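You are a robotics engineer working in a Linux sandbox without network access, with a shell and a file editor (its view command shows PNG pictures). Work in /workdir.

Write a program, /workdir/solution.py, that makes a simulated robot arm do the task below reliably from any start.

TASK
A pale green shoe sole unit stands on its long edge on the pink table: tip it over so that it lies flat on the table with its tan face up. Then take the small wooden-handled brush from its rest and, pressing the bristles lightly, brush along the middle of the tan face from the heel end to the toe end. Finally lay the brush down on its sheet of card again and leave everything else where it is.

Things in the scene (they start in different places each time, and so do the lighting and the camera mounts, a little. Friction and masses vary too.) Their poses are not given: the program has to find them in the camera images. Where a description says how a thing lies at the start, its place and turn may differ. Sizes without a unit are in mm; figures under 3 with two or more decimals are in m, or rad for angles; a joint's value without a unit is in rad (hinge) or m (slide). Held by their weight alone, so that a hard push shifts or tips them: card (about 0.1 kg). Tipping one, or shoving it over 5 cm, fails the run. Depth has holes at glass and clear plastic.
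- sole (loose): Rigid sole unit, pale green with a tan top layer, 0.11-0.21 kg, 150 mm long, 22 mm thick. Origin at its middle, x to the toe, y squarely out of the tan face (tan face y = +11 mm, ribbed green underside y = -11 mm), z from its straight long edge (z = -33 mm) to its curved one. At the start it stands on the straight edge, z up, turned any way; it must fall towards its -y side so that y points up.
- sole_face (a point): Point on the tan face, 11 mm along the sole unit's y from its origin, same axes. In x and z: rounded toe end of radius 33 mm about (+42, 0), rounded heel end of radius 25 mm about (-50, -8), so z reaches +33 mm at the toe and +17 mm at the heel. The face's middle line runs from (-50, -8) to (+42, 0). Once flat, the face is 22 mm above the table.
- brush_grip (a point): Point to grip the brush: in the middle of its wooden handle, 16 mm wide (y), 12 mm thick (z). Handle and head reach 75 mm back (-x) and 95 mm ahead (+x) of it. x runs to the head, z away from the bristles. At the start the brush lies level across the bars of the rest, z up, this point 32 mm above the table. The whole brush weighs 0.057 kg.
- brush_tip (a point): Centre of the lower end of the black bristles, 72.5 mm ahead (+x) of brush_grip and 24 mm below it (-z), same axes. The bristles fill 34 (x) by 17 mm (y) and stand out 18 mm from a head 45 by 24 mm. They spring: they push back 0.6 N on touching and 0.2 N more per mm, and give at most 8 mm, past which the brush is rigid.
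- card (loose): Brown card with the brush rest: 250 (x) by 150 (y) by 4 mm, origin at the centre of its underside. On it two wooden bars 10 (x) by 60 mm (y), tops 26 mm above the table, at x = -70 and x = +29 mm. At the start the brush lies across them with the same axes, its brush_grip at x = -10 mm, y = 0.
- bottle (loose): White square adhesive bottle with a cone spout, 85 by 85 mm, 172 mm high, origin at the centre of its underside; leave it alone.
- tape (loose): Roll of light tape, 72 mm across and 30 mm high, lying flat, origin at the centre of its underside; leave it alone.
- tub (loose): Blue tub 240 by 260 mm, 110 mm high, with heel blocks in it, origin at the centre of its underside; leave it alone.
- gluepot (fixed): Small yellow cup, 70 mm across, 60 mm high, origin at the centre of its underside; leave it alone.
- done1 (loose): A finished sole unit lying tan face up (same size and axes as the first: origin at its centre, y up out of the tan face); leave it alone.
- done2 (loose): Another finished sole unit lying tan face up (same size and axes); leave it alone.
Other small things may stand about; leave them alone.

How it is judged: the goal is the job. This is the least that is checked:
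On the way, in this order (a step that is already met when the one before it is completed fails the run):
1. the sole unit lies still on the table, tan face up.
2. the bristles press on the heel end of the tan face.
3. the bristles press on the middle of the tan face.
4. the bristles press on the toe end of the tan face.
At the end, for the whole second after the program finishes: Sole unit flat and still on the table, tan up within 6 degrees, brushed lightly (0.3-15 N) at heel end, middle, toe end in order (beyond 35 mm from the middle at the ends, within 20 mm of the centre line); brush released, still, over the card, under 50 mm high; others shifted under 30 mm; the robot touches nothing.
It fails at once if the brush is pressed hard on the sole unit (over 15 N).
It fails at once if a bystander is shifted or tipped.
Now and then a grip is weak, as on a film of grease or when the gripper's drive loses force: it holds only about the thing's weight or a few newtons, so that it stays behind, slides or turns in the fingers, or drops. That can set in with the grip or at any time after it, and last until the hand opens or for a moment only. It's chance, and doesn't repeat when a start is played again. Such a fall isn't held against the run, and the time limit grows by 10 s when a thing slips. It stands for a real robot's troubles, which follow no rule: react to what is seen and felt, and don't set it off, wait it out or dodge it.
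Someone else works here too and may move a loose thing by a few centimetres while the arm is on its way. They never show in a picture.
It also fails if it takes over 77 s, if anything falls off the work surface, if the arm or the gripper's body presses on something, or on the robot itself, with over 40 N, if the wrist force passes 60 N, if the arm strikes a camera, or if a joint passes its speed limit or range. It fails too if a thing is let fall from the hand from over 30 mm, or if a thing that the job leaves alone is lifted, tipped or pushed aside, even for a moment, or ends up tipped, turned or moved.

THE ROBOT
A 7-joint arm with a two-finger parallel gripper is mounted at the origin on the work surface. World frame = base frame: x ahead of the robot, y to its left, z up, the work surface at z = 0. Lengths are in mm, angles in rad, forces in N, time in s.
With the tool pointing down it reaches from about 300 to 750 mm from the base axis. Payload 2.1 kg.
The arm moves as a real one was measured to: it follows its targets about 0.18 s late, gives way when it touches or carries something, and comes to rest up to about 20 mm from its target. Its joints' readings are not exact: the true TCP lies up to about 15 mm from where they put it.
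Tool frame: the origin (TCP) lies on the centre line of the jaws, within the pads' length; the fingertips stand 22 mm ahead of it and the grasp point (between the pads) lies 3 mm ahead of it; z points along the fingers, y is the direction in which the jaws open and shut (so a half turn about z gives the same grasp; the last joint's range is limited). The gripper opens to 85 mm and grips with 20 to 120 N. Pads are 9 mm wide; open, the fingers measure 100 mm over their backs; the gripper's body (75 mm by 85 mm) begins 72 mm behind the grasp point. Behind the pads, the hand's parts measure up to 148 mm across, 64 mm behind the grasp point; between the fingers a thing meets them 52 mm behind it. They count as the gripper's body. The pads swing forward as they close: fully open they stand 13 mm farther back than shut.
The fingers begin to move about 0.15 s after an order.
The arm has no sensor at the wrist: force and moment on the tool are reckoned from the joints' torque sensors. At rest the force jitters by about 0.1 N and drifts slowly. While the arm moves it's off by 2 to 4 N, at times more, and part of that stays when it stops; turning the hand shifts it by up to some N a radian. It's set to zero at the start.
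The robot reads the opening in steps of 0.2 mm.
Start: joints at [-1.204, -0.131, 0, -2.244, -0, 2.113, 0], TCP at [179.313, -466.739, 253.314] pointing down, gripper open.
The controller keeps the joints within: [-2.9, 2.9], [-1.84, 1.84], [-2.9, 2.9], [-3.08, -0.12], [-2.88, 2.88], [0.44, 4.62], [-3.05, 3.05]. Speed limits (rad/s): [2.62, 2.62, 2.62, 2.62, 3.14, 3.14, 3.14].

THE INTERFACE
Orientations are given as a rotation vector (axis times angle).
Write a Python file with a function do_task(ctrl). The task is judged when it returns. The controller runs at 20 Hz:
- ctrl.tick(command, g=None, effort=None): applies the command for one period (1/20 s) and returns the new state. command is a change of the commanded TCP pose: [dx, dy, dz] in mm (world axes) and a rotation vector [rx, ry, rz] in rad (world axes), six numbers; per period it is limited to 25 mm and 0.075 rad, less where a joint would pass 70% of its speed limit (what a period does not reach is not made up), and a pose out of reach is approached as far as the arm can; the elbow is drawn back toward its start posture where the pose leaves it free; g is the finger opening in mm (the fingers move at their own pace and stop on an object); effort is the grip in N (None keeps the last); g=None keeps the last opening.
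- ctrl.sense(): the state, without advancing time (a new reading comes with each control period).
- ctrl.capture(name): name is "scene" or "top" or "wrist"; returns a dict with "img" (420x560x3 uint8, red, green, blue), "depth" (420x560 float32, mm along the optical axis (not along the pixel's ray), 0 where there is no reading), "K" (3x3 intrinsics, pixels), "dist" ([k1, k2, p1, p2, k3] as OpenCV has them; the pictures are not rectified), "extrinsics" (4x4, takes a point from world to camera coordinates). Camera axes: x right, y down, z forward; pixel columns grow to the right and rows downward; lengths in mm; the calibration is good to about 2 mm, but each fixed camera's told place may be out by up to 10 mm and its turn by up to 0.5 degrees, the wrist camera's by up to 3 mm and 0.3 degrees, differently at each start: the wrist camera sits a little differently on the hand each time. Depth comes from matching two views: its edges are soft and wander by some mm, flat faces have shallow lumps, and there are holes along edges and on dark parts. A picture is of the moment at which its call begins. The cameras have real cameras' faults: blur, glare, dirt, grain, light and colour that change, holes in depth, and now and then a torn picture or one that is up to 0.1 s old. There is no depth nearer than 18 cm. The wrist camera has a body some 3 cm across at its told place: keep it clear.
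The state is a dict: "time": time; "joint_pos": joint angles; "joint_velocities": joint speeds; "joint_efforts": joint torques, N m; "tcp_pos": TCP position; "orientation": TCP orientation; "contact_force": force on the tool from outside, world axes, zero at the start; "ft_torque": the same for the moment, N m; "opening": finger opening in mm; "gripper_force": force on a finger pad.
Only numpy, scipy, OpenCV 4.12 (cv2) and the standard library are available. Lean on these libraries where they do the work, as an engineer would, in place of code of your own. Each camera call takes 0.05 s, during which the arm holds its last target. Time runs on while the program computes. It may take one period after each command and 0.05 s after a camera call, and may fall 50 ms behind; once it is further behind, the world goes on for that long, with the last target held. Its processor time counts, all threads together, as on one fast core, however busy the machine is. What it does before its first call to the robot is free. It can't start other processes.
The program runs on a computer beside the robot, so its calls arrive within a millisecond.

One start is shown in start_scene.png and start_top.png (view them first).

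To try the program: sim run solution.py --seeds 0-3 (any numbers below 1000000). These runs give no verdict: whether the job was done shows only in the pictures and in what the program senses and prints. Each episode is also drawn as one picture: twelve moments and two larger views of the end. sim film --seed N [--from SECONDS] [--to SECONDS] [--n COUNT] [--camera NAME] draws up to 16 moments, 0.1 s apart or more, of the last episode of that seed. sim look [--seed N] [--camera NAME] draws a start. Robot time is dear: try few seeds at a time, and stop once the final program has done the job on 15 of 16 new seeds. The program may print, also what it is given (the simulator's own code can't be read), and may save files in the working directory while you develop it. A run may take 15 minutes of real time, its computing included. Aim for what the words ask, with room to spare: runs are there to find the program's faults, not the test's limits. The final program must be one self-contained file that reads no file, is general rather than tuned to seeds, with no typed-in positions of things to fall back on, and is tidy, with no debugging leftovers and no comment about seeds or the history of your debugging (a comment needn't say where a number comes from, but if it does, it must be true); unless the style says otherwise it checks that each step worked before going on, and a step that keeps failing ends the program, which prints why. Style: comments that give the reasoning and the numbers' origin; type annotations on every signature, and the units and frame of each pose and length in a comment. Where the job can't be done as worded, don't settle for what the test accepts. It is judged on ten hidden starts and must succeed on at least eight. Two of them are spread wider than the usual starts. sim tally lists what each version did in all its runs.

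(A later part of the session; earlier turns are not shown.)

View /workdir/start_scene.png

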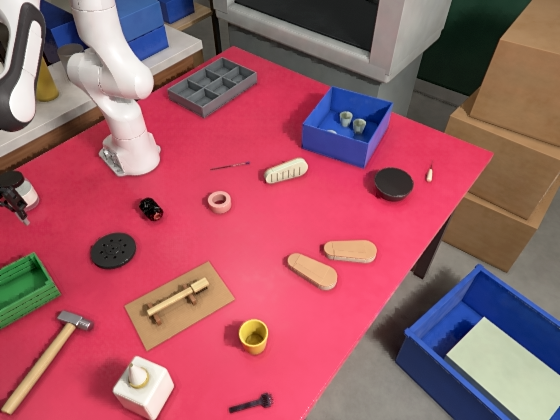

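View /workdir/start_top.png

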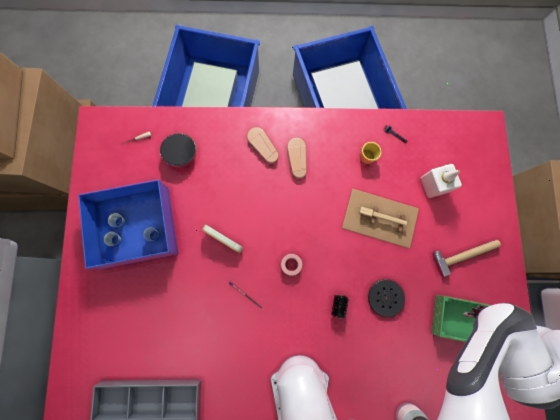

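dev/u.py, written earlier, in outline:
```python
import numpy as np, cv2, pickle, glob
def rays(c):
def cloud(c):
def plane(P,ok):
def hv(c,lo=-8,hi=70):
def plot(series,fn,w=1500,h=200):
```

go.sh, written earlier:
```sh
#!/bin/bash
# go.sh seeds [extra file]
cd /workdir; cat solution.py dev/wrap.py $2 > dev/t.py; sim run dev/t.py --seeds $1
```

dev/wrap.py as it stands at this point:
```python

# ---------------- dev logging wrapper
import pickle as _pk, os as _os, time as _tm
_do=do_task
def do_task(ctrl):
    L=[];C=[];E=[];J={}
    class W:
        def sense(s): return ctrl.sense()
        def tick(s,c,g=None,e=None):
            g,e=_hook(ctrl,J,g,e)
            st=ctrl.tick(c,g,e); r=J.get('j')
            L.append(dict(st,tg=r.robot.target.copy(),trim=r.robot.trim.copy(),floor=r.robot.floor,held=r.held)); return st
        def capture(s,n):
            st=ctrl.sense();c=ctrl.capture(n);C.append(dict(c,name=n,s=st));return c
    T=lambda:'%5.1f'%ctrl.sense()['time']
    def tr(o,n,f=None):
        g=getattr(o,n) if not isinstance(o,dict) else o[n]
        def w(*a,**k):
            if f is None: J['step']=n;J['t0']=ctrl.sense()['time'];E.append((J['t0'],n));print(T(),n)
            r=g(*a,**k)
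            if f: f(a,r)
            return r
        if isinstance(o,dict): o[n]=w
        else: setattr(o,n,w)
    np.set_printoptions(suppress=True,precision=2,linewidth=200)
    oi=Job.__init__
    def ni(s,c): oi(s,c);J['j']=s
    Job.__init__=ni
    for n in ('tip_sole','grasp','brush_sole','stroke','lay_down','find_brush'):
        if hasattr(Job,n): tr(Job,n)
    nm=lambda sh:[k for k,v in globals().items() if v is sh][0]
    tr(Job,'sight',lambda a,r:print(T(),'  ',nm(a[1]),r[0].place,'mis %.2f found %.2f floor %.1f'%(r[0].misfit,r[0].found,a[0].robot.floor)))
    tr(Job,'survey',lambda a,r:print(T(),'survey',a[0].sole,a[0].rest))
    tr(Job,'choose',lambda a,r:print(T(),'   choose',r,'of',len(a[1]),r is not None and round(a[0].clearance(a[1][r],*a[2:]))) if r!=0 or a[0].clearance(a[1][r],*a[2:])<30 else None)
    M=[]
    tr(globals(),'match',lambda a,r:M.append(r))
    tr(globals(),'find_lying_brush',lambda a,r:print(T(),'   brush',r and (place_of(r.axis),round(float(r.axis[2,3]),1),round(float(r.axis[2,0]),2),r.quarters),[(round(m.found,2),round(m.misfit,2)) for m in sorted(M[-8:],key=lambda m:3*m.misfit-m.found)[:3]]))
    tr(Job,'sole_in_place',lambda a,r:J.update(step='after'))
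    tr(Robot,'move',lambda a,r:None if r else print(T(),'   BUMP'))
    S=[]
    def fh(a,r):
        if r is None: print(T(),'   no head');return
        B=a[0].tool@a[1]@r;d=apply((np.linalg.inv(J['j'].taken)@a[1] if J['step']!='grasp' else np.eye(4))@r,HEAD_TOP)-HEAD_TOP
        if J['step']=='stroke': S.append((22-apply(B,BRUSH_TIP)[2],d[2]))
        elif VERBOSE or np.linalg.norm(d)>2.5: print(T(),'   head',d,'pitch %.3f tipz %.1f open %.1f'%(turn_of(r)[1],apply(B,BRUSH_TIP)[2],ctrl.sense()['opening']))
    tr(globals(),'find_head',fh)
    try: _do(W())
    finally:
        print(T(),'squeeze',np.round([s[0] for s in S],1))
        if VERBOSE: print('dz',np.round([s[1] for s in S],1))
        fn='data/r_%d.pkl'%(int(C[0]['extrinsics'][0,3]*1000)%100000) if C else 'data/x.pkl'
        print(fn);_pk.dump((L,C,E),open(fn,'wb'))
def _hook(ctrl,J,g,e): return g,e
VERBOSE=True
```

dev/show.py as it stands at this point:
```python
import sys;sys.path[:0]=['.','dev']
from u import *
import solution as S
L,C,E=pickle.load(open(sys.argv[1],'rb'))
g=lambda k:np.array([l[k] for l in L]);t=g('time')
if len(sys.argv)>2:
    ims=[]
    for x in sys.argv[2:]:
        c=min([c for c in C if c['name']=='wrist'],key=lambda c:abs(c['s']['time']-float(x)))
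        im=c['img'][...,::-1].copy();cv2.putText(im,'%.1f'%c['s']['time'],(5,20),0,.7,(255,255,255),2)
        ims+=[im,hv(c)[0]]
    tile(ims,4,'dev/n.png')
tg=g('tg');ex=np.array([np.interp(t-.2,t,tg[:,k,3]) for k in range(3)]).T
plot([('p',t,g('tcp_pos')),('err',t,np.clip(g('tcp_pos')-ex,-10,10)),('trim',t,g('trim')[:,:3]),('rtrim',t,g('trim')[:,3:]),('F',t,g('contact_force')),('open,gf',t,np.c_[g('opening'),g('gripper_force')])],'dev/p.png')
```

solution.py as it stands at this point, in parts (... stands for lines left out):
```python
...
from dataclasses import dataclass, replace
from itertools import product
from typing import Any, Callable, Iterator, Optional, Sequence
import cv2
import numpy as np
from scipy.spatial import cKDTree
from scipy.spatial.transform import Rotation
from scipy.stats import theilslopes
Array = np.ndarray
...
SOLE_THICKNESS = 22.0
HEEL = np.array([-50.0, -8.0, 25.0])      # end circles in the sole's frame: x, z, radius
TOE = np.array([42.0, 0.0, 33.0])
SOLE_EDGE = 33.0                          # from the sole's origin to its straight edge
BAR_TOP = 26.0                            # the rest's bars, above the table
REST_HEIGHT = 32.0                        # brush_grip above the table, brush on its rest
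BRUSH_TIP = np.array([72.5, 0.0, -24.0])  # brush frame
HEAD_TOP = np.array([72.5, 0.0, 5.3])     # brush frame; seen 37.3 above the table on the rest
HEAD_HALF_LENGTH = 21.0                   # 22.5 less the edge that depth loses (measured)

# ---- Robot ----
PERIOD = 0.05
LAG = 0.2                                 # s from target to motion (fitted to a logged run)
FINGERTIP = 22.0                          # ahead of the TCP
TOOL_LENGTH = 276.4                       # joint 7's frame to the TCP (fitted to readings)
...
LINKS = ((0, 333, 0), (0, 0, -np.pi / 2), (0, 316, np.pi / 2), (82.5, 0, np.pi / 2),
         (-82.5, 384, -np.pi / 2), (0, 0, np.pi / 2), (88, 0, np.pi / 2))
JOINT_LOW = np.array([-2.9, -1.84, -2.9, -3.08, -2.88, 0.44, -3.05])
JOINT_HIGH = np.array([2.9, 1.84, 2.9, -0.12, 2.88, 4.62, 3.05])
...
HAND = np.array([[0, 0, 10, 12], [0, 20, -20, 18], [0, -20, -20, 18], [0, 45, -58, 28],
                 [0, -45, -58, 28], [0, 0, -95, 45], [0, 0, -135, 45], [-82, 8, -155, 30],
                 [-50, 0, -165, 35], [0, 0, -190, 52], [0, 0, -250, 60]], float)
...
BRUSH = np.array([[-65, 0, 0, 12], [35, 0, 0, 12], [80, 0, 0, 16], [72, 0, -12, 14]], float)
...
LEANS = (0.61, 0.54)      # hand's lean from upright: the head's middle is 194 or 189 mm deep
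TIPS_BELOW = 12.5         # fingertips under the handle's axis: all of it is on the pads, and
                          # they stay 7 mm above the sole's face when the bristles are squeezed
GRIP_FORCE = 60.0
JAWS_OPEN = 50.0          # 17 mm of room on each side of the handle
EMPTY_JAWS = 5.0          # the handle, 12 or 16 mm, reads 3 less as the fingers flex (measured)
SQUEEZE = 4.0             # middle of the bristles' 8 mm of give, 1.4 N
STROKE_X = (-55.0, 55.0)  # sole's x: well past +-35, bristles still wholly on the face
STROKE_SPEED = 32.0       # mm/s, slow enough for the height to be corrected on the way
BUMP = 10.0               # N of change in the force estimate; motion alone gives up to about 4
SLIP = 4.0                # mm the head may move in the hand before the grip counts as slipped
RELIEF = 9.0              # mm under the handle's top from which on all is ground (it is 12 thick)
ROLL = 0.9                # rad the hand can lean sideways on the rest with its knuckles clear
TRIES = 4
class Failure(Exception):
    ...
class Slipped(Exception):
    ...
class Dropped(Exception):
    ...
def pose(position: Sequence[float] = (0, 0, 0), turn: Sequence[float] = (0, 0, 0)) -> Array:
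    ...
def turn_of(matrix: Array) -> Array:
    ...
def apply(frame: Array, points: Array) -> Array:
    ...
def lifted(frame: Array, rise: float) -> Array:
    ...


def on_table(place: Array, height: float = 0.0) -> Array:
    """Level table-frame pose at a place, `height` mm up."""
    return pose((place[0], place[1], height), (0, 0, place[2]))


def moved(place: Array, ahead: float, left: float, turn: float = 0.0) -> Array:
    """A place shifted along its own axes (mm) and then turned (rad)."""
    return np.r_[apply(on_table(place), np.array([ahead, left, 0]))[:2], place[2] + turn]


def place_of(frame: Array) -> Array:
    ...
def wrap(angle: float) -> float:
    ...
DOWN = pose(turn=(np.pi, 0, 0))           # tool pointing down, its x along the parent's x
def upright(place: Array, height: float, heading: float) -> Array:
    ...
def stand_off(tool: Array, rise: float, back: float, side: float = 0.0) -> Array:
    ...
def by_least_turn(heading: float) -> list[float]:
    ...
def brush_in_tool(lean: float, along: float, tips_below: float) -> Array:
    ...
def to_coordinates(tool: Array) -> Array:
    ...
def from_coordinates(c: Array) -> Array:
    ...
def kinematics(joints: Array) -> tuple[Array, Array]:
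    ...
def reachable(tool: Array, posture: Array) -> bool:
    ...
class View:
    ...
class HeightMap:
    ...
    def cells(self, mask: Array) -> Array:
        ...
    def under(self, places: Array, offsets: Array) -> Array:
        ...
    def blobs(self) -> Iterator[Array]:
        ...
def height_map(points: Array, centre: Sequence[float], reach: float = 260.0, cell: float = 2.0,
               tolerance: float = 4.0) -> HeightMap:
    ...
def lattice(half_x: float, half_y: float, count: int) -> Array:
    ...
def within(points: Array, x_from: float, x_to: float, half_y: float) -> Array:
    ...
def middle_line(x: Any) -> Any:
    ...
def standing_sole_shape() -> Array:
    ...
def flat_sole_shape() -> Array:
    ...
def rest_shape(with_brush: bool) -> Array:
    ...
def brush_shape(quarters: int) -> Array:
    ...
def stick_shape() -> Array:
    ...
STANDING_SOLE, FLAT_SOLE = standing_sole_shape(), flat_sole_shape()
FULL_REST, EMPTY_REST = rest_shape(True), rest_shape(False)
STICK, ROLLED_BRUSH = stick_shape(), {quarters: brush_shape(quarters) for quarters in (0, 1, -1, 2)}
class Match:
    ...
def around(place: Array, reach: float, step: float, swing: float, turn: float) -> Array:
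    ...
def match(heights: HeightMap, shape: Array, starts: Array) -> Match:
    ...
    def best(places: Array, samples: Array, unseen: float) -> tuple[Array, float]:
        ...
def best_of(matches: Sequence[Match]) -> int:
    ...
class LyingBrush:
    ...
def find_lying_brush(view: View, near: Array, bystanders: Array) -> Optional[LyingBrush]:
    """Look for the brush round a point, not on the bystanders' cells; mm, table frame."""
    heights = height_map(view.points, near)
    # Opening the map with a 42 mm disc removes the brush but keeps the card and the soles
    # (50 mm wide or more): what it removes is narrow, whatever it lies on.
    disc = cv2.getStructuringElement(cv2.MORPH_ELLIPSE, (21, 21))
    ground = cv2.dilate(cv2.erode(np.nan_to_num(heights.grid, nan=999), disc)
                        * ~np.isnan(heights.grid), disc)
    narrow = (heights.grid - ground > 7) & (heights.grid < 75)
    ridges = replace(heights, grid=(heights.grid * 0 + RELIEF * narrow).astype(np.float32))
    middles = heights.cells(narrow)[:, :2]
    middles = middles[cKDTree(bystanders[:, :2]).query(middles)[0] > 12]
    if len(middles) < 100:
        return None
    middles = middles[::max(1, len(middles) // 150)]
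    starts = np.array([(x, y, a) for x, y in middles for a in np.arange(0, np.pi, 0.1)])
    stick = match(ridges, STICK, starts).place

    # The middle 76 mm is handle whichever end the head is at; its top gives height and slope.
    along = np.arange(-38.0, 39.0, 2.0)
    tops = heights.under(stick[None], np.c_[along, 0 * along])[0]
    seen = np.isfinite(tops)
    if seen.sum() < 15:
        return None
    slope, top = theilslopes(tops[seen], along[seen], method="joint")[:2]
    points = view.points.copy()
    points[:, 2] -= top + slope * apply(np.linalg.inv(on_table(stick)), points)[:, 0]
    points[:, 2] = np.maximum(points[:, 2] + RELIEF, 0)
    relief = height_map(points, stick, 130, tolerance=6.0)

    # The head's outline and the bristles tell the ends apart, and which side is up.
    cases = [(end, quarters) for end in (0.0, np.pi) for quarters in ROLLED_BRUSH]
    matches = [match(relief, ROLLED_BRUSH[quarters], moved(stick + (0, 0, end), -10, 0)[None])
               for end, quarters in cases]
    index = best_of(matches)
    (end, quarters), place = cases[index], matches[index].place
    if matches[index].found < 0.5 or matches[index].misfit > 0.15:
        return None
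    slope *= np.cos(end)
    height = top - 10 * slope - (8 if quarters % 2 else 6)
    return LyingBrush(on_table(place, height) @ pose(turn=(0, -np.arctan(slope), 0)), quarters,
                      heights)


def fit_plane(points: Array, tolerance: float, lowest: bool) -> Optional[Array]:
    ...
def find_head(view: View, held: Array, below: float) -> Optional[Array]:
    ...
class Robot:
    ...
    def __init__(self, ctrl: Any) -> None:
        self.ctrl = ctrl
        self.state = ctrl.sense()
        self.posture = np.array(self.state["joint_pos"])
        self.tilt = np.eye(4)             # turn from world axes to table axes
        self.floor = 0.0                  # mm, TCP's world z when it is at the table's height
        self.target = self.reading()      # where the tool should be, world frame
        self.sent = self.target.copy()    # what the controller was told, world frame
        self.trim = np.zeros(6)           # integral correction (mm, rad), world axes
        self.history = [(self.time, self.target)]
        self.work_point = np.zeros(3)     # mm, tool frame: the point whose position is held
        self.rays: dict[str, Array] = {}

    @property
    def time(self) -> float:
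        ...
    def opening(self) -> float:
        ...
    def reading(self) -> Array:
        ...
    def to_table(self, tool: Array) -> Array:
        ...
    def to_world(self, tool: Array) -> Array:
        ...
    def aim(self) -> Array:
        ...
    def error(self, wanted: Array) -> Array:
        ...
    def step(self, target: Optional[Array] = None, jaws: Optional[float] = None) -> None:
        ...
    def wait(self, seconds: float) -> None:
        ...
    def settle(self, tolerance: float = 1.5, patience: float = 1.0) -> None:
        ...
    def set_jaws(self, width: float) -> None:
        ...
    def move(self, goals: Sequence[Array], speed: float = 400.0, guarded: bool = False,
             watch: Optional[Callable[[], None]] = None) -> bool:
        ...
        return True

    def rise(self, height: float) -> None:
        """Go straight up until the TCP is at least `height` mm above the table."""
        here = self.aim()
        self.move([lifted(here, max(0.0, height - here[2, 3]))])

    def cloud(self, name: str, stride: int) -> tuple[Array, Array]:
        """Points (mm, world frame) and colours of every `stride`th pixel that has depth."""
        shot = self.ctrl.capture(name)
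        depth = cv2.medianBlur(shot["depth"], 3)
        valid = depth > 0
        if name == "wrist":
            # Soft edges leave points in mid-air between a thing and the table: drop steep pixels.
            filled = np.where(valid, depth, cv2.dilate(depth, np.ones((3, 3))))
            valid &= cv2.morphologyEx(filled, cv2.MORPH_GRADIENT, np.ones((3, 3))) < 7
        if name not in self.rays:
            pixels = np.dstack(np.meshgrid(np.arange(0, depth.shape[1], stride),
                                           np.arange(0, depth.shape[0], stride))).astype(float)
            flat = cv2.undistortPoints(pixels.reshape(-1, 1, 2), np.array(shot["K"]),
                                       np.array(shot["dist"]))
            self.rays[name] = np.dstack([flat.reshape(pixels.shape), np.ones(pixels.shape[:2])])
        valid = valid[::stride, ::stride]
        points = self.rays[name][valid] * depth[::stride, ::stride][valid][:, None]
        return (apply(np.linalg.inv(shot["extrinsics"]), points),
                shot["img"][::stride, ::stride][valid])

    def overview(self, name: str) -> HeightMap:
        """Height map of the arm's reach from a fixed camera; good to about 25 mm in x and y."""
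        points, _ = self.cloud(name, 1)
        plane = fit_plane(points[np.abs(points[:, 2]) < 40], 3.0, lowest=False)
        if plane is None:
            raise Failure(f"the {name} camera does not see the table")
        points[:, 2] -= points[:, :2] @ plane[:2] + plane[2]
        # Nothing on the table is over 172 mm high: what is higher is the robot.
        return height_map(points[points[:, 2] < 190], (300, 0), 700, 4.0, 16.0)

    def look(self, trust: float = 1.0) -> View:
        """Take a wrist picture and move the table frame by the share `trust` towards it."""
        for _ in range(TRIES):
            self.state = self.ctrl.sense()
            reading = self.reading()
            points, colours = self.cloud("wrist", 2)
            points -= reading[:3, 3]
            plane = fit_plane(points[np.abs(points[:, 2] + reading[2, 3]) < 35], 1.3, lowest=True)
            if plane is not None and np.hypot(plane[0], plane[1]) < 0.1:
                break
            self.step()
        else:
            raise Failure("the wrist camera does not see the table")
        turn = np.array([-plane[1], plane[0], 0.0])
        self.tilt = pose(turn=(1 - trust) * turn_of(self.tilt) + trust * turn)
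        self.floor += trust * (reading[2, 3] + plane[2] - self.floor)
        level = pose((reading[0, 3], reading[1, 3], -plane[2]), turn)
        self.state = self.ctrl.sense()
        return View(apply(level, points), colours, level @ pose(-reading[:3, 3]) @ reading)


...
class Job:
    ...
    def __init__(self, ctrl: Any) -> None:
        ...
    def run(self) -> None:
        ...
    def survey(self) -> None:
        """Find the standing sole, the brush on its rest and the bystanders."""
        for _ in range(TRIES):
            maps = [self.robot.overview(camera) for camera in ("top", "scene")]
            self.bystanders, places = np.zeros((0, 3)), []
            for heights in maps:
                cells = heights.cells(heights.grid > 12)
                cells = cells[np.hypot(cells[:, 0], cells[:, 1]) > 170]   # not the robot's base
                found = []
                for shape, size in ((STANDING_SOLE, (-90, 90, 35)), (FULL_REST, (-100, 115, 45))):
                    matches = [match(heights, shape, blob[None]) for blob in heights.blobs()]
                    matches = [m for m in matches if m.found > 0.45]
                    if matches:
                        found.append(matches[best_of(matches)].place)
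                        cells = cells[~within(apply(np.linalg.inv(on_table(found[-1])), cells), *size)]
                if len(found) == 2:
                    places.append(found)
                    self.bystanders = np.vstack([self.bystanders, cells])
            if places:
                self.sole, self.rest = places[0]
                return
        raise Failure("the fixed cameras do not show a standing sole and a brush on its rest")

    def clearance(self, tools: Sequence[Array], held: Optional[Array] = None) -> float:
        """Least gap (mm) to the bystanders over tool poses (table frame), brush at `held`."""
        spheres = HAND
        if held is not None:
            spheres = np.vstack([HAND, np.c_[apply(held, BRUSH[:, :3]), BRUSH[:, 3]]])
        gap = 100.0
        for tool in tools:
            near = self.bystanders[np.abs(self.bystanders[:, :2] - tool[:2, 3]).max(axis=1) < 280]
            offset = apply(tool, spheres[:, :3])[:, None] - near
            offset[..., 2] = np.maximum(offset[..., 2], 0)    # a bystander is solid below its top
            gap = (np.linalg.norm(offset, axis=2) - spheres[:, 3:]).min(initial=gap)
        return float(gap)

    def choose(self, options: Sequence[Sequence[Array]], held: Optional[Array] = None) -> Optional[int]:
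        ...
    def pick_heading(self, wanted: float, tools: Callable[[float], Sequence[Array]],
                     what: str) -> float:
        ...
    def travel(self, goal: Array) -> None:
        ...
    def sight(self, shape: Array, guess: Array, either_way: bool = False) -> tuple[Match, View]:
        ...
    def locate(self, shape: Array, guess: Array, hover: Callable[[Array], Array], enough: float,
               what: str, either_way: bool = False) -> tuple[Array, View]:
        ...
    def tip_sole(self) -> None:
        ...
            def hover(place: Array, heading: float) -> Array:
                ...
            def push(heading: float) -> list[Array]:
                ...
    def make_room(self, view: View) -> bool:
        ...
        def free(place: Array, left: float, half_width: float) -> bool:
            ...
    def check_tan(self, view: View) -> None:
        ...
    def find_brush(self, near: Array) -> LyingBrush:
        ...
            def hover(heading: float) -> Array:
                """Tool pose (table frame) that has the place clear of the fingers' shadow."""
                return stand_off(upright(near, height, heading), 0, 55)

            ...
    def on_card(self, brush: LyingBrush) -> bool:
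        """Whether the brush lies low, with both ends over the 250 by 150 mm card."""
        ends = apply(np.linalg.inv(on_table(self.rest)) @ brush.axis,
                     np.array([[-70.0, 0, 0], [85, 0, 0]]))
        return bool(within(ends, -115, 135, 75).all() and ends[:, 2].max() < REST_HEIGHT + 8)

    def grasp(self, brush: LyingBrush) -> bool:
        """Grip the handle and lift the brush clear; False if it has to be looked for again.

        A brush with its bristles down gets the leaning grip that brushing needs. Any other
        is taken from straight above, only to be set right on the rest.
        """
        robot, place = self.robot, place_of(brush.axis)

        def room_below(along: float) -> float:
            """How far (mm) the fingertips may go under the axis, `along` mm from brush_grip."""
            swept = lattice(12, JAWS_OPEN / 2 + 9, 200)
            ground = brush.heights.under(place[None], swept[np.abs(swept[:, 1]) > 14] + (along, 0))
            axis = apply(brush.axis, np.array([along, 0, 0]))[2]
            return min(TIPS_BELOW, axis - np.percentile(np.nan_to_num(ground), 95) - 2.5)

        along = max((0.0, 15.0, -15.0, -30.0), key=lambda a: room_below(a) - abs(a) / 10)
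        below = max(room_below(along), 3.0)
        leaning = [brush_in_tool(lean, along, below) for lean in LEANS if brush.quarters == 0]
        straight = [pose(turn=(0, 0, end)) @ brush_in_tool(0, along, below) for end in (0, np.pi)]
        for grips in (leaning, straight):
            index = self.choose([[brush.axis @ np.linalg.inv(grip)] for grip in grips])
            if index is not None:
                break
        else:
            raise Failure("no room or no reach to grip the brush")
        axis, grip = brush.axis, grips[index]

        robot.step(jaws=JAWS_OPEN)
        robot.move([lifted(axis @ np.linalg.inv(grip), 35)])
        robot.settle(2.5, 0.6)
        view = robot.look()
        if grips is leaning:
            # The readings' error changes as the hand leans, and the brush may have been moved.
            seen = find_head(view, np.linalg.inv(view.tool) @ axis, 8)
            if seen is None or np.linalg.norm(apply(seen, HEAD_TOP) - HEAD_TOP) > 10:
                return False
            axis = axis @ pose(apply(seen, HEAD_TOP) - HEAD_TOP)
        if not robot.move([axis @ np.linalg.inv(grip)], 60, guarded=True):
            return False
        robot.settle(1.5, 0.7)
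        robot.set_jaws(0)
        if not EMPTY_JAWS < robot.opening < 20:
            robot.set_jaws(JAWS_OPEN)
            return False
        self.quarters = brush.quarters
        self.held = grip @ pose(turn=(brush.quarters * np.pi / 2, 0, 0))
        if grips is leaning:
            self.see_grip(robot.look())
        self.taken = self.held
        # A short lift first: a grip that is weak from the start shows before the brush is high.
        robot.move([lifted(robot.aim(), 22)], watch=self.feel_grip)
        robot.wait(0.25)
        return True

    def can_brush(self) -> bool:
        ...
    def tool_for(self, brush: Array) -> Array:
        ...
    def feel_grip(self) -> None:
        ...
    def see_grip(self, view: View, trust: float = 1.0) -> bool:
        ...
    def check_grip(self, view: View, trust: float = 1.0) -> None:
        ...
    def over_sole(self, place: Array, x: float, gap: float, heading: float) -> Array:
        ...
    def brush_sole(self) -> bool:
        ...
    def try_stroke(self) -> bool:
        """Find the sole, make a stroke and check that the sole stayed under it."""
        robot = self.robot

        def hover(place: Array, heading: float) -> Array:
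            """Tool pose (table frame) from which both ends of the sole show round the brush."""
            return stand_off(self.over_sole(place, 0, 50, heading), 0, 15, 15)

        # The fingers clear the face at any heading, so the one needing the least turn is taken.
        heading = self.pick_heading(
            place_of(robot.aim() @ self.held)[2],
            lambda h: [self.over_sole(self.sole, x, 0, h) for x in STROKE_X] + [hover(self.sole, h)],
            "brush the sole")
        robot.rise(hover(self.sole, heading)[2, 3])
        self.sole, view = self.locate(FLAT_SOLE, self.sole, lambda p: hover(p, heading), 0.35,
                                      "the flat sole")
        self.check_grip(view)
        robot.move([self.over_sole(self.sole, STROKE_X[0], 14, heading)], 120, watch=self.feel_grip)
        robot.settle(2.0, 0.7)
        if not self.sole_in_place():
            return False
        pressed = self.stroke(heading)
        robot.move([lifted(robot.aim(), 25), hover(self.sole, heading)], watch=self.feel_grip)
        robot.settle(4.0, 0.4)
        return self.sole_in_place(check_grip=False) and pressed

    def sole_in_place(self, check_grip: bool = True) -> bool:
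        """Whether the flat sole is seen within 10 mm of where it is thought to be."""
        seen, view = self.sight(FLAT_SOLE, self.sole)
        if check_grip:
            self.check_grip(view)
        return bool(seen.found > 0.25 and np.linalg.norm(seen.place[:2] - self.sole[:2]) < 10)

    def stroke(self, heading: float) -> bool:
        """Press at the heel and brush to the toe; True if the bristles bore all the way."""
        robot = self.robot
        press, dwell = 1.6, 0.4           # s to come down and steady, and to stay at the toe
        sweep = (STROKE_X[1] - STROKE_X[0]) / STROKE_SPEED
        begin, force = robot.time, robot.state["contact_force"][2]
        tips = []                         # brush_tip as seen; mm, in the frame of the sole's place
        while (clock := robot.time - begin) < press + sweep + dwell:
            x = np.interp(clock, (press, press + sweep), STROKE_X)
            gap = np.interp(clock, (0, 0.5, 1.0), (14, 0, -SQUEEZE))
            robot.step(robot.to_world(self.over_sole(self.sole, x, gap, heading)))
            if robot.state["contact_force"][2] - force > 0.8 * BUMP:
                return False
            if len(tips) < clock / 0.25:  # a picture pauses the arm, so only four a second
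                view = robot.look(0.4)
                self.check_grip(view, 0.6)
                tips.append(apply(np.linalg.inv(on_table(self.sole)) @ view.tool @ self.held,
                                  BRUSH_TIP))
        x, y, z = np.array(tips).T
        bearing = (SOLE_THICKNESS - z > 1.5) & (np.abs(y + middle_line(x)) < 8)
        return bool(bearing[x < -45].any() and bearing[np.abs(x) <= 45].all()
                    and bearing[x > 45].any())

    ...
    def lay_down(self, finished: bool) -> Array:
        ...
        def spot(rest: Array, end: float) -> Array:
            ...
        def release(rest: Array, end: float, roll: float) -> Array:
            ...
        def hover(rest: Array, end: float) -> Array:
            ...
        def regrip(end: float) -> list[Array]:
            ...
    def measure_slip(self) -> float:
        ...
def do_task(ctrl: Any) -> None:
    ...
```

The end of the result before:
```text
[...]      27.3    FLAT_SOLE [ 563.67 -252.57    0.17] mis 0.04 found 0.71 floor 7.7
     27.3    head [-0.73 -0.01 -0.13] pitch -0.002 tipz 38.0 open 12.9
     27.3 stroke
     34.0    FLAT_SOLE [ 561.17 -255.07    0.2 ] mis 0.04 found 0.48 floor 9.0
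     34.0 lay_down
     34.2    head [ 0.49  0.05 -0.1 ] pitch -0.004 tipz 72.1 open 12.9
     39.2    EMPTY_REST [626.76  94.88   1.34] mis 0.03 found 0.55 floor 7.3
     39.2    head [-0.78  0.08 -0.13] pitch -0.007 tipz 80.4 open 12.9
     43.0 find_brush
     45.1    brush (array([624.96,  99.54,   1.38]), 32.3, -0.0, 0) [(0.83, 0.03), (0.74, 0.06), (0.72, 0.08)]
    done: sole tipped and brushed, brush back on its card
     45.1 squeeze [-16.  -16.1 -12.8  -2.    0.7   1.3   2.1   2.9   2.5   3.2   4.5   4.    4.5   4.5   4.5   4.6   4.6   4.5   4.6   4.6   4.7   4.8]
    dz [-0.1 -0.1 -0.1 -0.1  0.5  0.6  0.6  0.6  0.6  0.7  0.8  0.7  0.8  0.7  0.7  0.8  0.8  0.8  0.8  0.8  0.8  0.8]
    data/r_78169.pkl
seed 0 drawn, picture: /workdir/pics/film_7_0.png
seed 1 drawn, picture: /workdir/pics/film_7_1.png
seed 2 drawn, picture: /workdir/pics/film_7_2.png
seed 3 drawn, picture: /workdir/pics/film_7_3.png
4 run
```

```bash
cd /workdir; cat > dev/off2.py <<'E'
import sys;sys.path[:0]=['.','dev']
import solution as S,pickle,numpy as np,time,glob,cv2
from u import *
ims=[]
for f in sys.argv[1:]:
    L,C,E=load(f)
    class F:
        def sense(s): return L[0]
        def capture(s,n): return C[n=='scene']
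    j=S.Job(F());j.survey();im=np.zeros((700,550,3),'u1');b=j.bystanders[np.argsort(j.bystanders[:,2])]
    col=cv2.applyColorMap(np.clip(b[:,2]*2,0,255).astype('u1')[:,None],cv2.COLORMAP_TURBO)[:,0]
    for p,c in zip(b,col): cv2.circle(im,(int(p[0]/2),int(350-p[1]/2)),1,c.tolist(),-1)
    for p in (j.sole,j.rest):
        a,b=S.moved(p,-75,0),S.moved(p,75,0);cv2.arrowedLine(im,(int(a[0]/2),int(350-a[1]/2)),(int(b[0]/2),int(350-b[1]/2)),(255,255,255),2)
    ims.append(im)
tile(ims,3,'dev/n.png')
E
cat >> dev/u.py <<'E'
def load(f):
    L,C,E=pickle.load(open(f,'rb'))
    for c in C:
        if c['img'].ndim==1: c['img']=cv2.imdecode(c['img'],1);c['depth']=cv2.imdecode(c['depth'],-1).astype('f4')/20
    return L,C,E
E
sed -i "s/L,C,E=pickle.load(open(sys.argv\[1\],'rb'))/L,C,E=load(sys.argv[1])/" dev/show.py
python3 - <<'E'
w=open('/workdir/dev/wrap.py').read()
w=w.replace("        print(fn);_pk.dump","""        for c in C: c['img']=cv2.imencode('.jpg',c['img'])[1].ravel();c['depth']=cv2.imencode('.png',np.clip(c['depth']*20,0,65535).astype('u2'),[cv2.IMWRITE_PNG_COMPRESSION,0])[1].ravel()
        print(fn);_pk.dump""")
open('/workdir/dev/wrap.py','w').write(w)
E
python3 dev/off2.py data/r_82764.pkl data/r_78169.pkl; ls -la data
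```

View /workdir/dev/n.png

View /workdir/pics/film_7_3.png

```text
total 245028
drwxr-xr-x 2 agent agent     4096 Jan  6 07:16 .
drwxr-xr-x 5 agent agent     4096 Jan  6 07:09 ..
-rw-r--r-- 1 agent agent 26806195 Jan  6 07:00 ex1.pkl
-rw-r--r-- 1 agent agent  9881947 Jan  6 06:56 g0_1349.pkl
-rw-r--r-- 1 agent agent 67108864 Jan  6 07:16 r_27818.pkl
-rw-r--r-- 1 agent agent 64901807 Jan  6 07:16 r_78169.pkl
-rw-r--r-- 1 agent agent 15077137 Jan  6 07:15 r_82764.pkl
-rw-r--r-- 1 agent agent 67108864 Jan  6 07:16 r_9319.pkl
```

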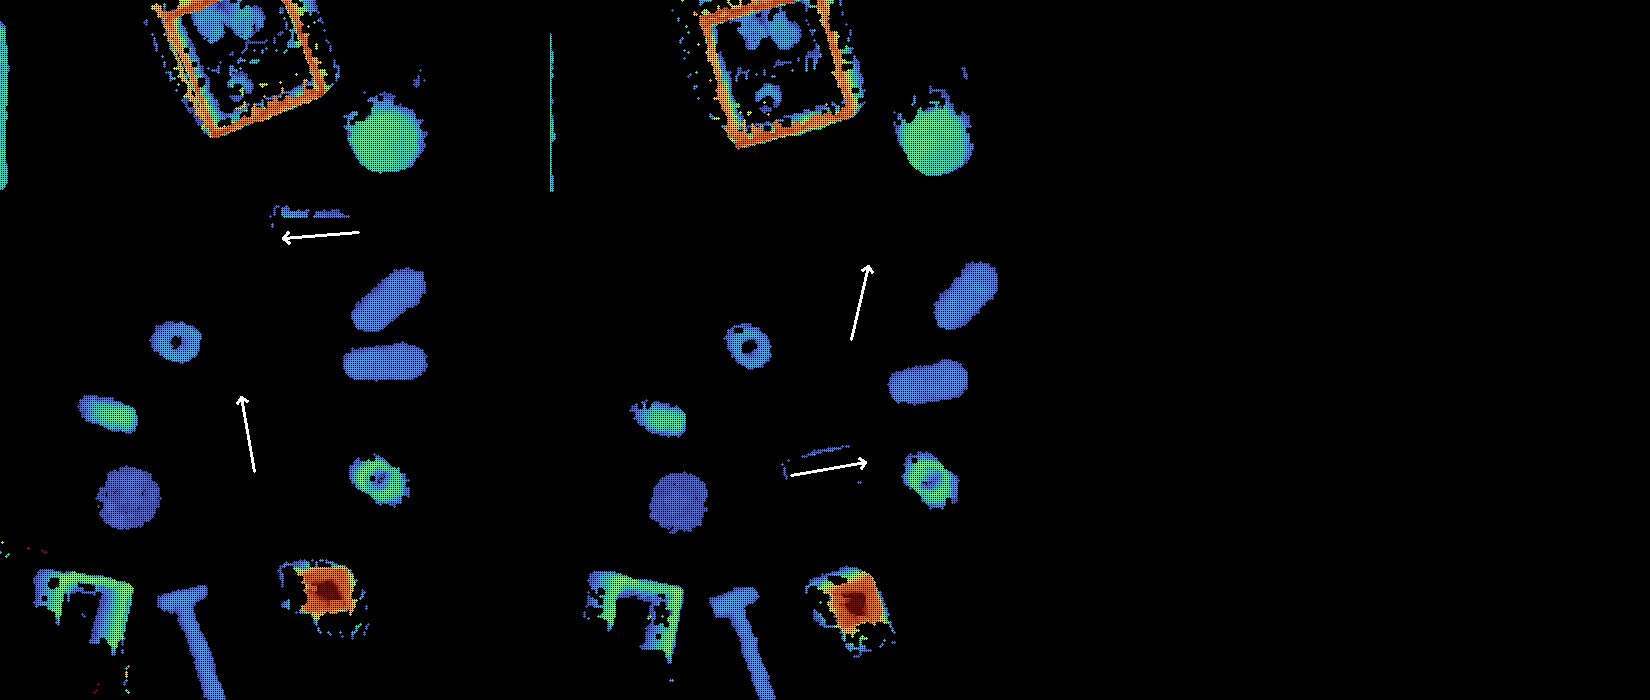

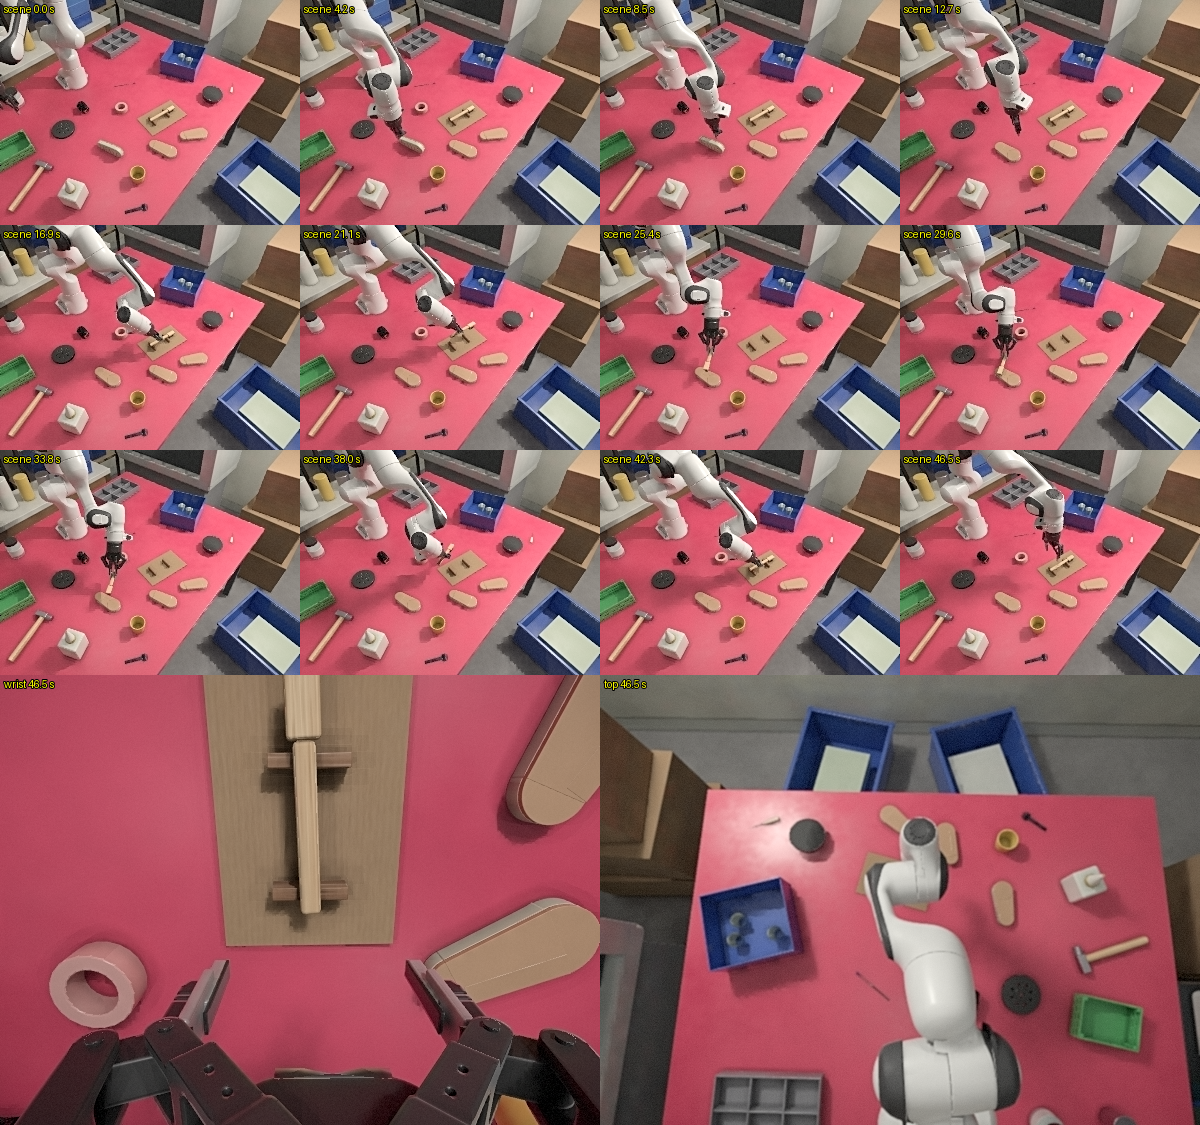

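```bash
cd /workdir; rm data/r_*; python3 - <<'E'
s=open('solution.py').read()
def rep(a,b):
    global s
    assert s.count(a)==1,(s.count(a),a)
    s=s.replace(a,b)
a=s.index("        for _ in range(TRIES):\n            maps =");b=s.index("    def clearance(")
s=s[:a]+'''        for cameras in (("top", "scene"), ("top", "scene"), ("scene", "top"), ("scene", "top")):
            heights, other = (self.robot.overview(camera) for camera in cameras)
            sole, rest = ([m for m in (match(heights, shape, blob[None]) for blob in heights.blobs())
                           if m.found > 0.45] for shape in (STANDING_SOLE, FULL_REST))
            if sole and rest:
                break
        else:
            raise Failure("the fixed cameras do not show a standing sole and a brush on its rest")
        self.sole, self.rest = sole[best_of(sole)].place, rest[best_of(rest)].place
        # The second camera adds the sides of tall things that the first one cannot see.
        cells = np.vstack([heights.cells(heights.grid > 12), other.cells(other.grid > 80)])
        own = (within(seen_from(self.sole, cells), -100, 100, 45)     # with their soft edges
               | within(seen_from(self.rest, cells), -100, 120, 55)
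               | (np.hypot(cells[:, 0], cells[:, 1]) < 170))          # the robot's base
        self.bystanders = cells[~own]

'''+s[b:]
import re
s=re.sub(r"apply\(np\.linalg\.inv\(on_table\((self\.sole|stick|moved\(place, 0, left\))\)\), (\w+(?:\.points)?)\)",r"seen_from(\1, \2)",s)
rep('''def moved(place''','''def seen_from(place: Array, points: Array) -> Array:
    """Table-frame points (mm) in the frame of a place; their heights stay as they are."""
    return apply(np.linalg.inv(on_table(place)), points)


def moved(place''')
rep('''                tips.append(apply(np.linalg.inv(on_table(self.sole)) @ view.tool @ self.held,
                                  BRUSH_TIP))
        x, y, z = np.array(tips).T''','''                tips.append(apply(view.tool @ self.held, BRUSH_TIP))
        x, y, z = seen_from(self.sole, np.array(tips)).T''')
rep("# brush_tip as seen; mm, in the frame of the sole's place","# brush_tip as seen; mm, table frame")
rep('''        ends = apply(np.linalg.inv(on_table(self.rest)) @ brush.axis,
                     np.array([[-70.0, 0, 0], [85, 0, 0]]))''','''        ends = seen_from(self.rest, apply(brush.axis, np.array([[-70.0, 0, 0], [85, 0, 0]])))''')
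rep("HEAD_TOP = np.array([72.5, 0.0, 5.3])     # brush frame; seen 37.3 above the table on the rest","HEAD_TOP = np.array([72.5, 0.0, 6.0])     # brush frame; the head is flush with the handle")
# stale pictures: tool pose from the picture's own extrinsics
rep('''    def cloud(self, name: str, stride: int) -> tuple[Array, Array]:
        """Points (mm, world frame) and colours of every `stride`th pixel that has depth."""
''','''    def cloud(self, name: str, stride: int) -> tuple[Array, Array, Array]:
        """Points (mm) and colours of every `stride`th pixel, and the camera's pose; world frame."""
''')
rep('''        return (apply(np.linalg.inv(shot["extrinsics"]), points),
                shot["img"][::stride, ::stride][valid])''','''        camera = np.linalg.inv(shot["extrinsics"])
        return apply(camera, points), shot["img"][::stride, ::stride][valid], camera''')
rep("points, _ = self.cloud(name, 1)","points = self.cloud(name, 1)[0]")
rep('''            self.state = self.ctrl.sense()
            reading = self.reading()
            points, colours = self.cloud("wrist", 2)
''','''            points, colours, camera = self.cloud("wrist", 2)
            reading = camera @ self.tool_in_camera    # as of the picture, which may be 0.1 s old
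''')
rep('''        self.rays: dict[str, Array] = {}
''','''        self.rays: dict[str, Array] = {}
        # Pose in the wrist camera's frame, taken while the arm is still at rest.
        self.tool_in_camera = ctrl.capture("wrist")["extrinsics"] @ self.reading()
''')
rep('''            if seen is None or np.linalg.norm(apply(seen, HEAD_TOP) - HEAD_TOP) > 10:
''','''            if seen is None or np.any(np.abs(apply(seen, HEAD_TOP) - HEAD_TOP) > (20, 9, 6)):
''')
rep("# The readings' error changes as the hand leans, and the brush may have been moved.","# Leaning the hand changes the readings' error (measured: by up to 12 mm along the\n            # brush). More than that means that the brush was moved.")
rep("upright(near, height, heading), 0, 55)","upright(near, height, heading), 0, 25)")
rep('''            """Tool pose (table frame) from which both ends of the sole show round the brush."""
            return stand_off(self.over_sole(place, 0, 50, heading), 0, 15, 15)
''','''            """Tool pose (table frame) that shows the sole beside or beyond the brush."""
            across = place[2] + np.pi / 2 - heading   # the sole's y against the brush's x
            back, side = 55 * np.cos(across), -55 * np.sin(across)
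            return stand_off(self.over_sole(place, 0, 45, heading), 0,
                             *np.copysign(1, back + side) * np.array([back, side]))
''')
rep("self.over_sole(self.sole, STROKE_X[0], 14, heading)], 120","self.over_sole(self.sole, STROKE_X[0] - 12, 14, heading)], 150")
rep('''        press, dwell = 1.6, 0.4           # s to come down and steady, and to stay at the toe
        sweep = (STROKE_X[1] - STROKE_X[0]) / STROKE_SPEED
''','''        # The brush creeps forward while it lands: joints that already slide do not stick and
        # then jump. It touches near x = -61 and bears fully before the sweep proper begins.
        press, dwell = 1.5, 0.4           # s to come down and steady, and to stay at the toe
        sweep = (STROKE_X[1] - STROKE_X[0]) / STROKE_SPEED
''')
rep("x = np.interp(clock, (press, press + sweep), STROKE_X)","x = np.interp(clock, (0, press, press + sweep), (STROKE_X[0] - 12, *STROKE_X))")
rep("STROKE_X = (-55.0, 55.0)","STROKE_X = (-53.0, 56.0)")
rep('''        """Whether the flat sole is seen within 10 mm of where it is thought to be."""''','''        """Whether the flat sole, partly hidden, is seen within 12 mm of its supposed place."""''')
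rep("seen.found > 0.25 and np.linalg.norm(seen.place[:2] - self.sole[:2]) < 10)","seen.found > 0.15 and np.linalg.norm(seen.place[:2] - self.sole[:2]) < 12)")
open('solution.py','w').write(s)
E
grep -n "linalg.inv(on_table" solution.py; sed -i "s/C\[0\]\['extr/C[1]['extr/" dev/wrap.py; sed -i "s/C\[n=='scene'\]/C[['wrist','top','scene'].index(n)]/" dev/off2.py; dev/go.sh 0,4,5,6 || dev/go.sh 4-7
```

```text
120:    return apply(np.linalg.inv(on_table(place)), points)
seed 0: ran (38.25 s, 1.4 s of it while the program computed)
  peaks (forces smoothed over 0.04 s; joint_speed as a share of its limit): {'wrist_N': 4.89, 'joint_speed': 0.39}
  printed:
      0.6 survey [644.47 228.72   3.18] [ 494.57 -168.58    1.73]
      0.6 tip_sole
      4.7    STANDING_SOLE [647.47 227.22   3.17] mis 0.07 found 0.86 floor 10.1
      5.8    STANDING_SOLE [647.97 228.72   3.19] mis 0.07 found 0.86 floor 10.3
      9.9    FLAT_SOLE [645.87 270.71   3.19] mis 0.03 found 0.94 floor 11.0
      9.9 find_brush
     12.8    brush (array([ 499.05, -176.88,    1.77]), 32.2, -0.0, 0) [(0.85, 0.03), (0.76, 0.06), (0.77, 0.09)]
     12.8 grasp
     14.3    head [-4.76  2.53 -0.1 ] pitch -0.016 tipz 7.9 open 50.0
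     16.6    head [ 1.16  0.08 -0.37] pitch -0.012 tipz 7.8 open 12.9
     17.2 brush_sole
     17.2    head [-0.04  0.1   0.06] pitch -0.017 tipz 25.3 open 12.9
     17.2    choose 1 of 24 51
     19.6    FLAT_SOLE [645.87 265.21   3.2 ] mis 0.04 found 0.51 floor 7.0
     19.6    head [-0.28  0.08 -0.02] pitch -0.019 tipz 62.0 open 12.9
     21.4    FLAT_SOLE [643.87 264.21   3.17] mis 0.04 found 0.77 floor 7.8
     21.4    head [-0.28  0.13 -0.05] pitch -0.015 tipz 33.8 open 12.9
     21.4 stroke
     28.1    FLAT_SOLE [643.87 264.71   3.16] mis 0.04 found 0.56 floor 6.9
     28.1 lay_down
     28.4    head [-1.09  0.1   0.01] pitch -0.013 tipz 66.0 open 12.9
     30.7    EMPTY_REST [ 494.55 -179.88    1.77] mis 0.03 found 0.50 floor 4.6
     30.7    head [-0.17  0.13  0.06] pitch -0.014 tipz 79.2 open 12.9
     34.5 find_brush
     36.7    brush (array([ 495.53, -173.68,    1.78]), 32.1, 0.0, 0) [(0.85, 0.03), (0.76, 0.06), (0.78, 0.07)]
    done: sole tipped and brushed, brush back on its card
     36.7 squeeze [-13.7 -12.7  -5.6   2.    1.7   2.8   3.7   3.2   3.6   3.5   3.3   3.6   3.6   3.5   3.5   3.6   3.6   3.5   3.6   3.7   3.7   3.3]
    dz [-0.   0.  -0.   0.7  0.7  0.8  0.7  0.7  0.8  0.8  0.8  0.8  0.7  0.8  0.8  0.8  0.8  0.8  0.8  0.8  0.8  0.8]
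    data/r_82764.pkl
seed 4: ran (42.72 s, 1.42 s of it while the program computed)
  peaks (forces smoothed over 0.04 s; joint_speed as a share of its limit): {'wrist_N': 2.69, 'joint_speed': 0.44}
  printed:
      0.5 survey [503.75 207.59   3.85] [ 545.03 -201.88    1.33]
      0.5 tip_sole
      4.2    STANDING_SOLE [517.25 208.59   3.9 ] mis 0.06 found 0.82 floor 4.8
      5.4    STANDING_SOLE [517.75 207.59   3.9 ] mis 0.04 found 0.82 floor 5.2
      9.6    FLAT_SOLE [487.47 242.51   3.91] mis 0.04 found 0.92 floor 5.3
      9.7 find_brush
     12.4    brush (array([ 559.44, -203.16,    1.36]), 32.3, -0.0, 0) [(0.86, 0.03), (0.76, 0.06), (0.68, 0.07)]
     12.4 grasp
     13.9    head [-7.18  1.15 -0.17] pitch -0.002 tipz 8.1 open 50.0
     16.0    head [-0.73 -0.05 -1.58] pitch -0.009 tipz 8.0 open 13.1
     16.6 brush_sole
     16.7    head [ 0.   0.4 -0.1] pitch -0.007 tipz 20.8 open 13.1
     19.7    FLAT_SOLE [493.97 245.51   3.9 ] mis 0.04 found 0.68 floor 4.2
     19.7    head [ 0.16  0.21 -0.09] pitch -0.007 tipz 66.5 open 13.1
     21.6    FLAT_SOLE [477.97 241.51   3.81] mis 0.03 found 0.48 floor 4.8
     21.6    head [ 0.24  0.21 -0.05] pitch -0.006 tipz 33.5 open 13.1
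    the sole moved or the stroke was uneven: brushing again
     23.6    FLAT_SOLE [495.97 247.51   3.87] mis 0.04 found 0.65 floor 4.4
     23.6    head [ 0.06  0.3  -0.05] pitch -0.009 tipz 72.3 open 13.1
     25.4    FLAT_SOLE [491.47 250.01   3.77] mis 0.03 found 0.52 floor 5.0
     25.4    head [ 0.08  0.26 -0.09] pitch -0.007 tipz 29.7 open 13.1
     25.4 stroke
     32.1    FLAT_SOLE [494.47 246.51   3.84] mis 0.04 found 0.60 floor 4.4
     32.1 lay_down
     32.4    head [ 0.14  0.07 -0.06] pitch -0.008 tipz 68.1 open 13.1
     35.1    EMPTY_REST [ 556.94 -209.16    1.37] mis 0.04 found 0.38 floor 3.4
     35.1    head [ 0.41  0.11 -0.09] pitch -0.007 tipz 82.6 open 13.1
     38.9 find_brush
     41.2    brush (array([ 556.84, -204.44,    1.37]), 32.3, 0.0, 0) [(0.82, 0.03), (0.74, 0.06), (0.71, 0.09)]
    done: sole tipped and brushed, brush back on its card
     41.2 squeeze [-11.5 -11.9  -6.3  -2.1  -1.2   0.6   1.4   3.4   6.2   5.9   4.7   5.2   5.1   4.9   4.4   4.2   4.1   3.8   3.8   3.7   3.7   3.2]
    dz [-0.1 -0.1 -0.1 -0.1 -0.1  0.4  0.4  0.7  1.6  1.2  0.9  0.9  0.8  0.9  0.8  0.8  0.8  0.8  0.8  0.8  0.8  0.7]
    data/r_40211.pkl
seed 5: ran (51.92 s, 1.52 s of it while the program computed)
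  peaks (forces smoothed over 0.04 s; joint_speed as a share of its limit): {'wrist_N': 1.86, 'joint_speed': 0.72}
  printed:
      0.5 survey [ 542.  -294.5    4.8] [516.58 285.4    1.24]
      0.5 tip_sole
      3.0    STANDING_SOLE [ 553.   -301.      4.88] mis 0.06 found 0.82 floor 8.3
      4.2    STANDING_SOLE [ 555.   -301.5     4.85] mis 0.06 found 0.56 floor 8.6
      8.5    FLAT_SOLE [ 508.6  -304.73    4.87] mis 0.05 found 0.93 floor 8.4
      8.5 find_brush
     12.0    brush (array([525.98, 290.39,   1.26]), 32.2, 0.0, 0) [(0.89, 0.03), (0.75, 0.07), (0.7, 0.08)]
     12.0 grasp
     13.6    head [-6.35 -2.16 -0.31] pitch -0.010 tipz 7.9 open 50.0
     15.9    head [-0.34  0.54 -0.25] pitch -0.005 tipz 7.9 open 12.9
     16.5 brush_sole
     16.5    head [-1.19  0.31  0.05] pitch -0.006 tipz 32.6 open 12.9
     20.2    FLAT_SOLE [ 504.6  -306.73    4.83] mis 0.04 found 0.83 floor 6.2
     20.2    no head
     20.3    no head
    the brush has moved in the fingers: putting it back for a new grip
     20.4 lay_down
     20.7    head [ -1.08  -1.   -12.54] pitch 0.125 tipz 57.4 open 12.4
     23.7    EMPTY_REST [524.98 285.89   1.26] mis 0.04 found 0.38 floor 7.1
     23.8    head [ -1.18  -1.39 -12.55] pitch 0.000 tipz 73.3 open 12.4
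     27.6 find_brush
     30.0    brush (array([526.64, 291.17,   1.3 ]), 32.2, -0.0, 0) [(0.85, 0.03), (0.78, 0.06), (0.77, 0.08)]
     30.0 grasp
     31.5    head [-8.   -1.74 -0.04] pitch -0.006 tipz 7.9 open 50.0
     33.8    head [-0.96  0.06  1.08] pitch -0.005 tipz 8.6 open 13.1
     34.4 brush_sole
     34.4    head [0.16 0.04 0.04] pitch -0.007 tipz 35.4 open 13.1
     38.1    FLAT_SOLE [ 505.6  -305.73    4.8 ] mis 0.04 found 0.85 floor 6.2
     38.1    head [-0.1  -0.01  0.06] pitch -0.009 tipz 69.3 open 13.1
     39.6    FLAT_SOLE [ 509.6  -271.73    4.89] mis 0.04 found 0.21 floor 6.0
     39.6    head [-0.19 -0.01  0.04] pitch -0.004 tipz 35.8 open 13.1
    the sole moved or the stroke was uneven: brushing again
     41.5    FLAT_SOLE [ 504.6  -306.23    4.87] mis 0.04 found 0.90 floor 5.9
     41.5    head [0.04 0.   0.06] pitch -0.006 tipz 68.0 open 13.1
     43.2    FLAT_SOLE [ 506.6  -260.23    4.93] mis 0.04 found 0.25 floor 5.7
     43.3    head [0.26 0.03 0.05] pitch -0.004 tipz 35.6 open 13.1
    the sole moved or the stroke was uneven: brushing again
     45.0    FLAT_SOLE [ 505.6  -307.73    4.82] mis 0.04 found 0.90 floor 5.8
     45.0    head [-0.21  0.18  0.05] pitch -0.009 tipz 65.6 open 13.1
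     46.8    FLAT_SOLE [ 509.1  -270.73    4.9 ] mis 0.04 found 0.20 floor 5.7
     46.8    head [0.12 0.04 0.07] pitch -0.006 tipz 35.3 open 13.1
    the sole moved or the stroke was uneven: brushing again
     48.6    FLAT_SOLE [ 506.1  -306.73    4.81] mis 0.04 found 0.90 floor 5.8
     48.6    head [0.28 0.   0.01] pitch -0.007 tipz 66.1 open 13.1
     50.5    FLAT_SOLE [ 509.1  -272.73    4.89] mis 0.04 found 0.19 floor 5.7
     50.5    head [-0.02  0.    0.03] pitch -0.005 tipz 35.5 open 13.1
    the sole moved or the stroke was uneven: brushing again
    stopped: no stroke pressed on heel, middle and toe
     50.5 squeeze []
    dz []
    data/r_29911.pkl
seed 6: ran (37.23 s, 1.23 s of it while the program computed)
  peaks (forces smoothed over 0.04 s; joint_speed as a share of its limit): {'wrist_N': 3.02, 'joint_speed': 0.72}
  printed:
      0.5 survey [ 526.46 -161.22    2.5 ] [512.14 226.56   1.36]
      0.5 tip_sole
      3.1    STANDING_SOLE [ 534.96 -167.22    2.51] mis 0.07 found 0.85 floor 9.5
      4.2    STANDING_SOLE [ 536.96 -164.72    2.51] mis 0.07 found 0.87 floor 9.5
      8.4    FLAT_SOLE [ 561.01 -133.76    2.5 ] mis 0.03 found 0.93 floor 10.0
      8.4 find_brush
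     10.9    brush (array([525.36, 230.83,   1.37]), 32.3, 0.0, 0) [(0.86, 0.03), (0.78, 0.06), (0.7, 0.08)]
     10.9 grasp
     12.4    head [-8.43 -1.41 -0.23] pitch 0.003 tipz 8.1 open 50.0
     14.4    head [1.04 0.06 0.54] pitch -0.008 tipz 8.1 open 12.9
     15.0 brush_sole
     15.0    head [-0.22  0.16 -0.23] pitch -0.004 tipz 28.8 open 12.9
     18.2    FLAT_SOLE [ 554.51 -138.26    2.5 ] mis 0.04 found 0.53 floor 6.4
     18.2    head [ 0.04  0.19 -0.23] pitch -0.007 tipz 69.4 open 12.9
     20.0    FLAT_SOLE [ 552.01 -137.26    2.46] mis 0.04 found 0.81 floor 7.3
     20.0    head [-0.26  0.05 -0.26] pitch -0.006 tipz 31.6 open 12.9
     20.0 stroke
     26.7    FLAT_SOLE [ 555.51 -138.76    2.5 ] mis 0.04 found 0.65 floor 6.2
     26.7 lay_down
     27.0    head [-0.2   0.07 -0.24] pitch -0.005 tipz 65.1 open 12.9
     29.7    EMPTY_REST [525.86 225.33   1.37] mis 0.04 found 0.63 floor 7.3
     29.7    head [-0.49  0.14 -0.17] pitch -0.005 tipz 75.3 open 12.9
     33.5 find_brush
     35.7    brush (array([528.75, 231.35,   1.48]), 32.3, 0.0, 0) [(0.87, 0.02), (0.79, 0.06), (0.69, 0.07)]
    done: sole tipped and brushed, brush back on its card
     35.7 squeeze [-13.  -13.4  -9.4  -0.2   1.1   2.7   3.1   3.3   4.1   3.9   4.1   4.6   3.9   3.9   3.8   3.7   3.7   3.6   3.7   3.7   3.6   3.3]
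    dz [-0.3 -0.3 -0.3 -0.   0.3  0.4  0.5  0.5  0.6  0.6  0.6  0.7  0.6  0.6  0.6  0.6  0.6  0.6  0.6  0.5  0.6  0.6]
    data/r_49599.pkl
seed 0 drawn, picture: /workdir/pics/film_11_0.png
seed 4 drawn, picture: /workdir/pics/film_11_4.png
seed 5 drawn, picture: /workdir/pics/film_11_5.png
seed 6 drawn, picture: /workdir/pics/film_11_6.png
4 run
```

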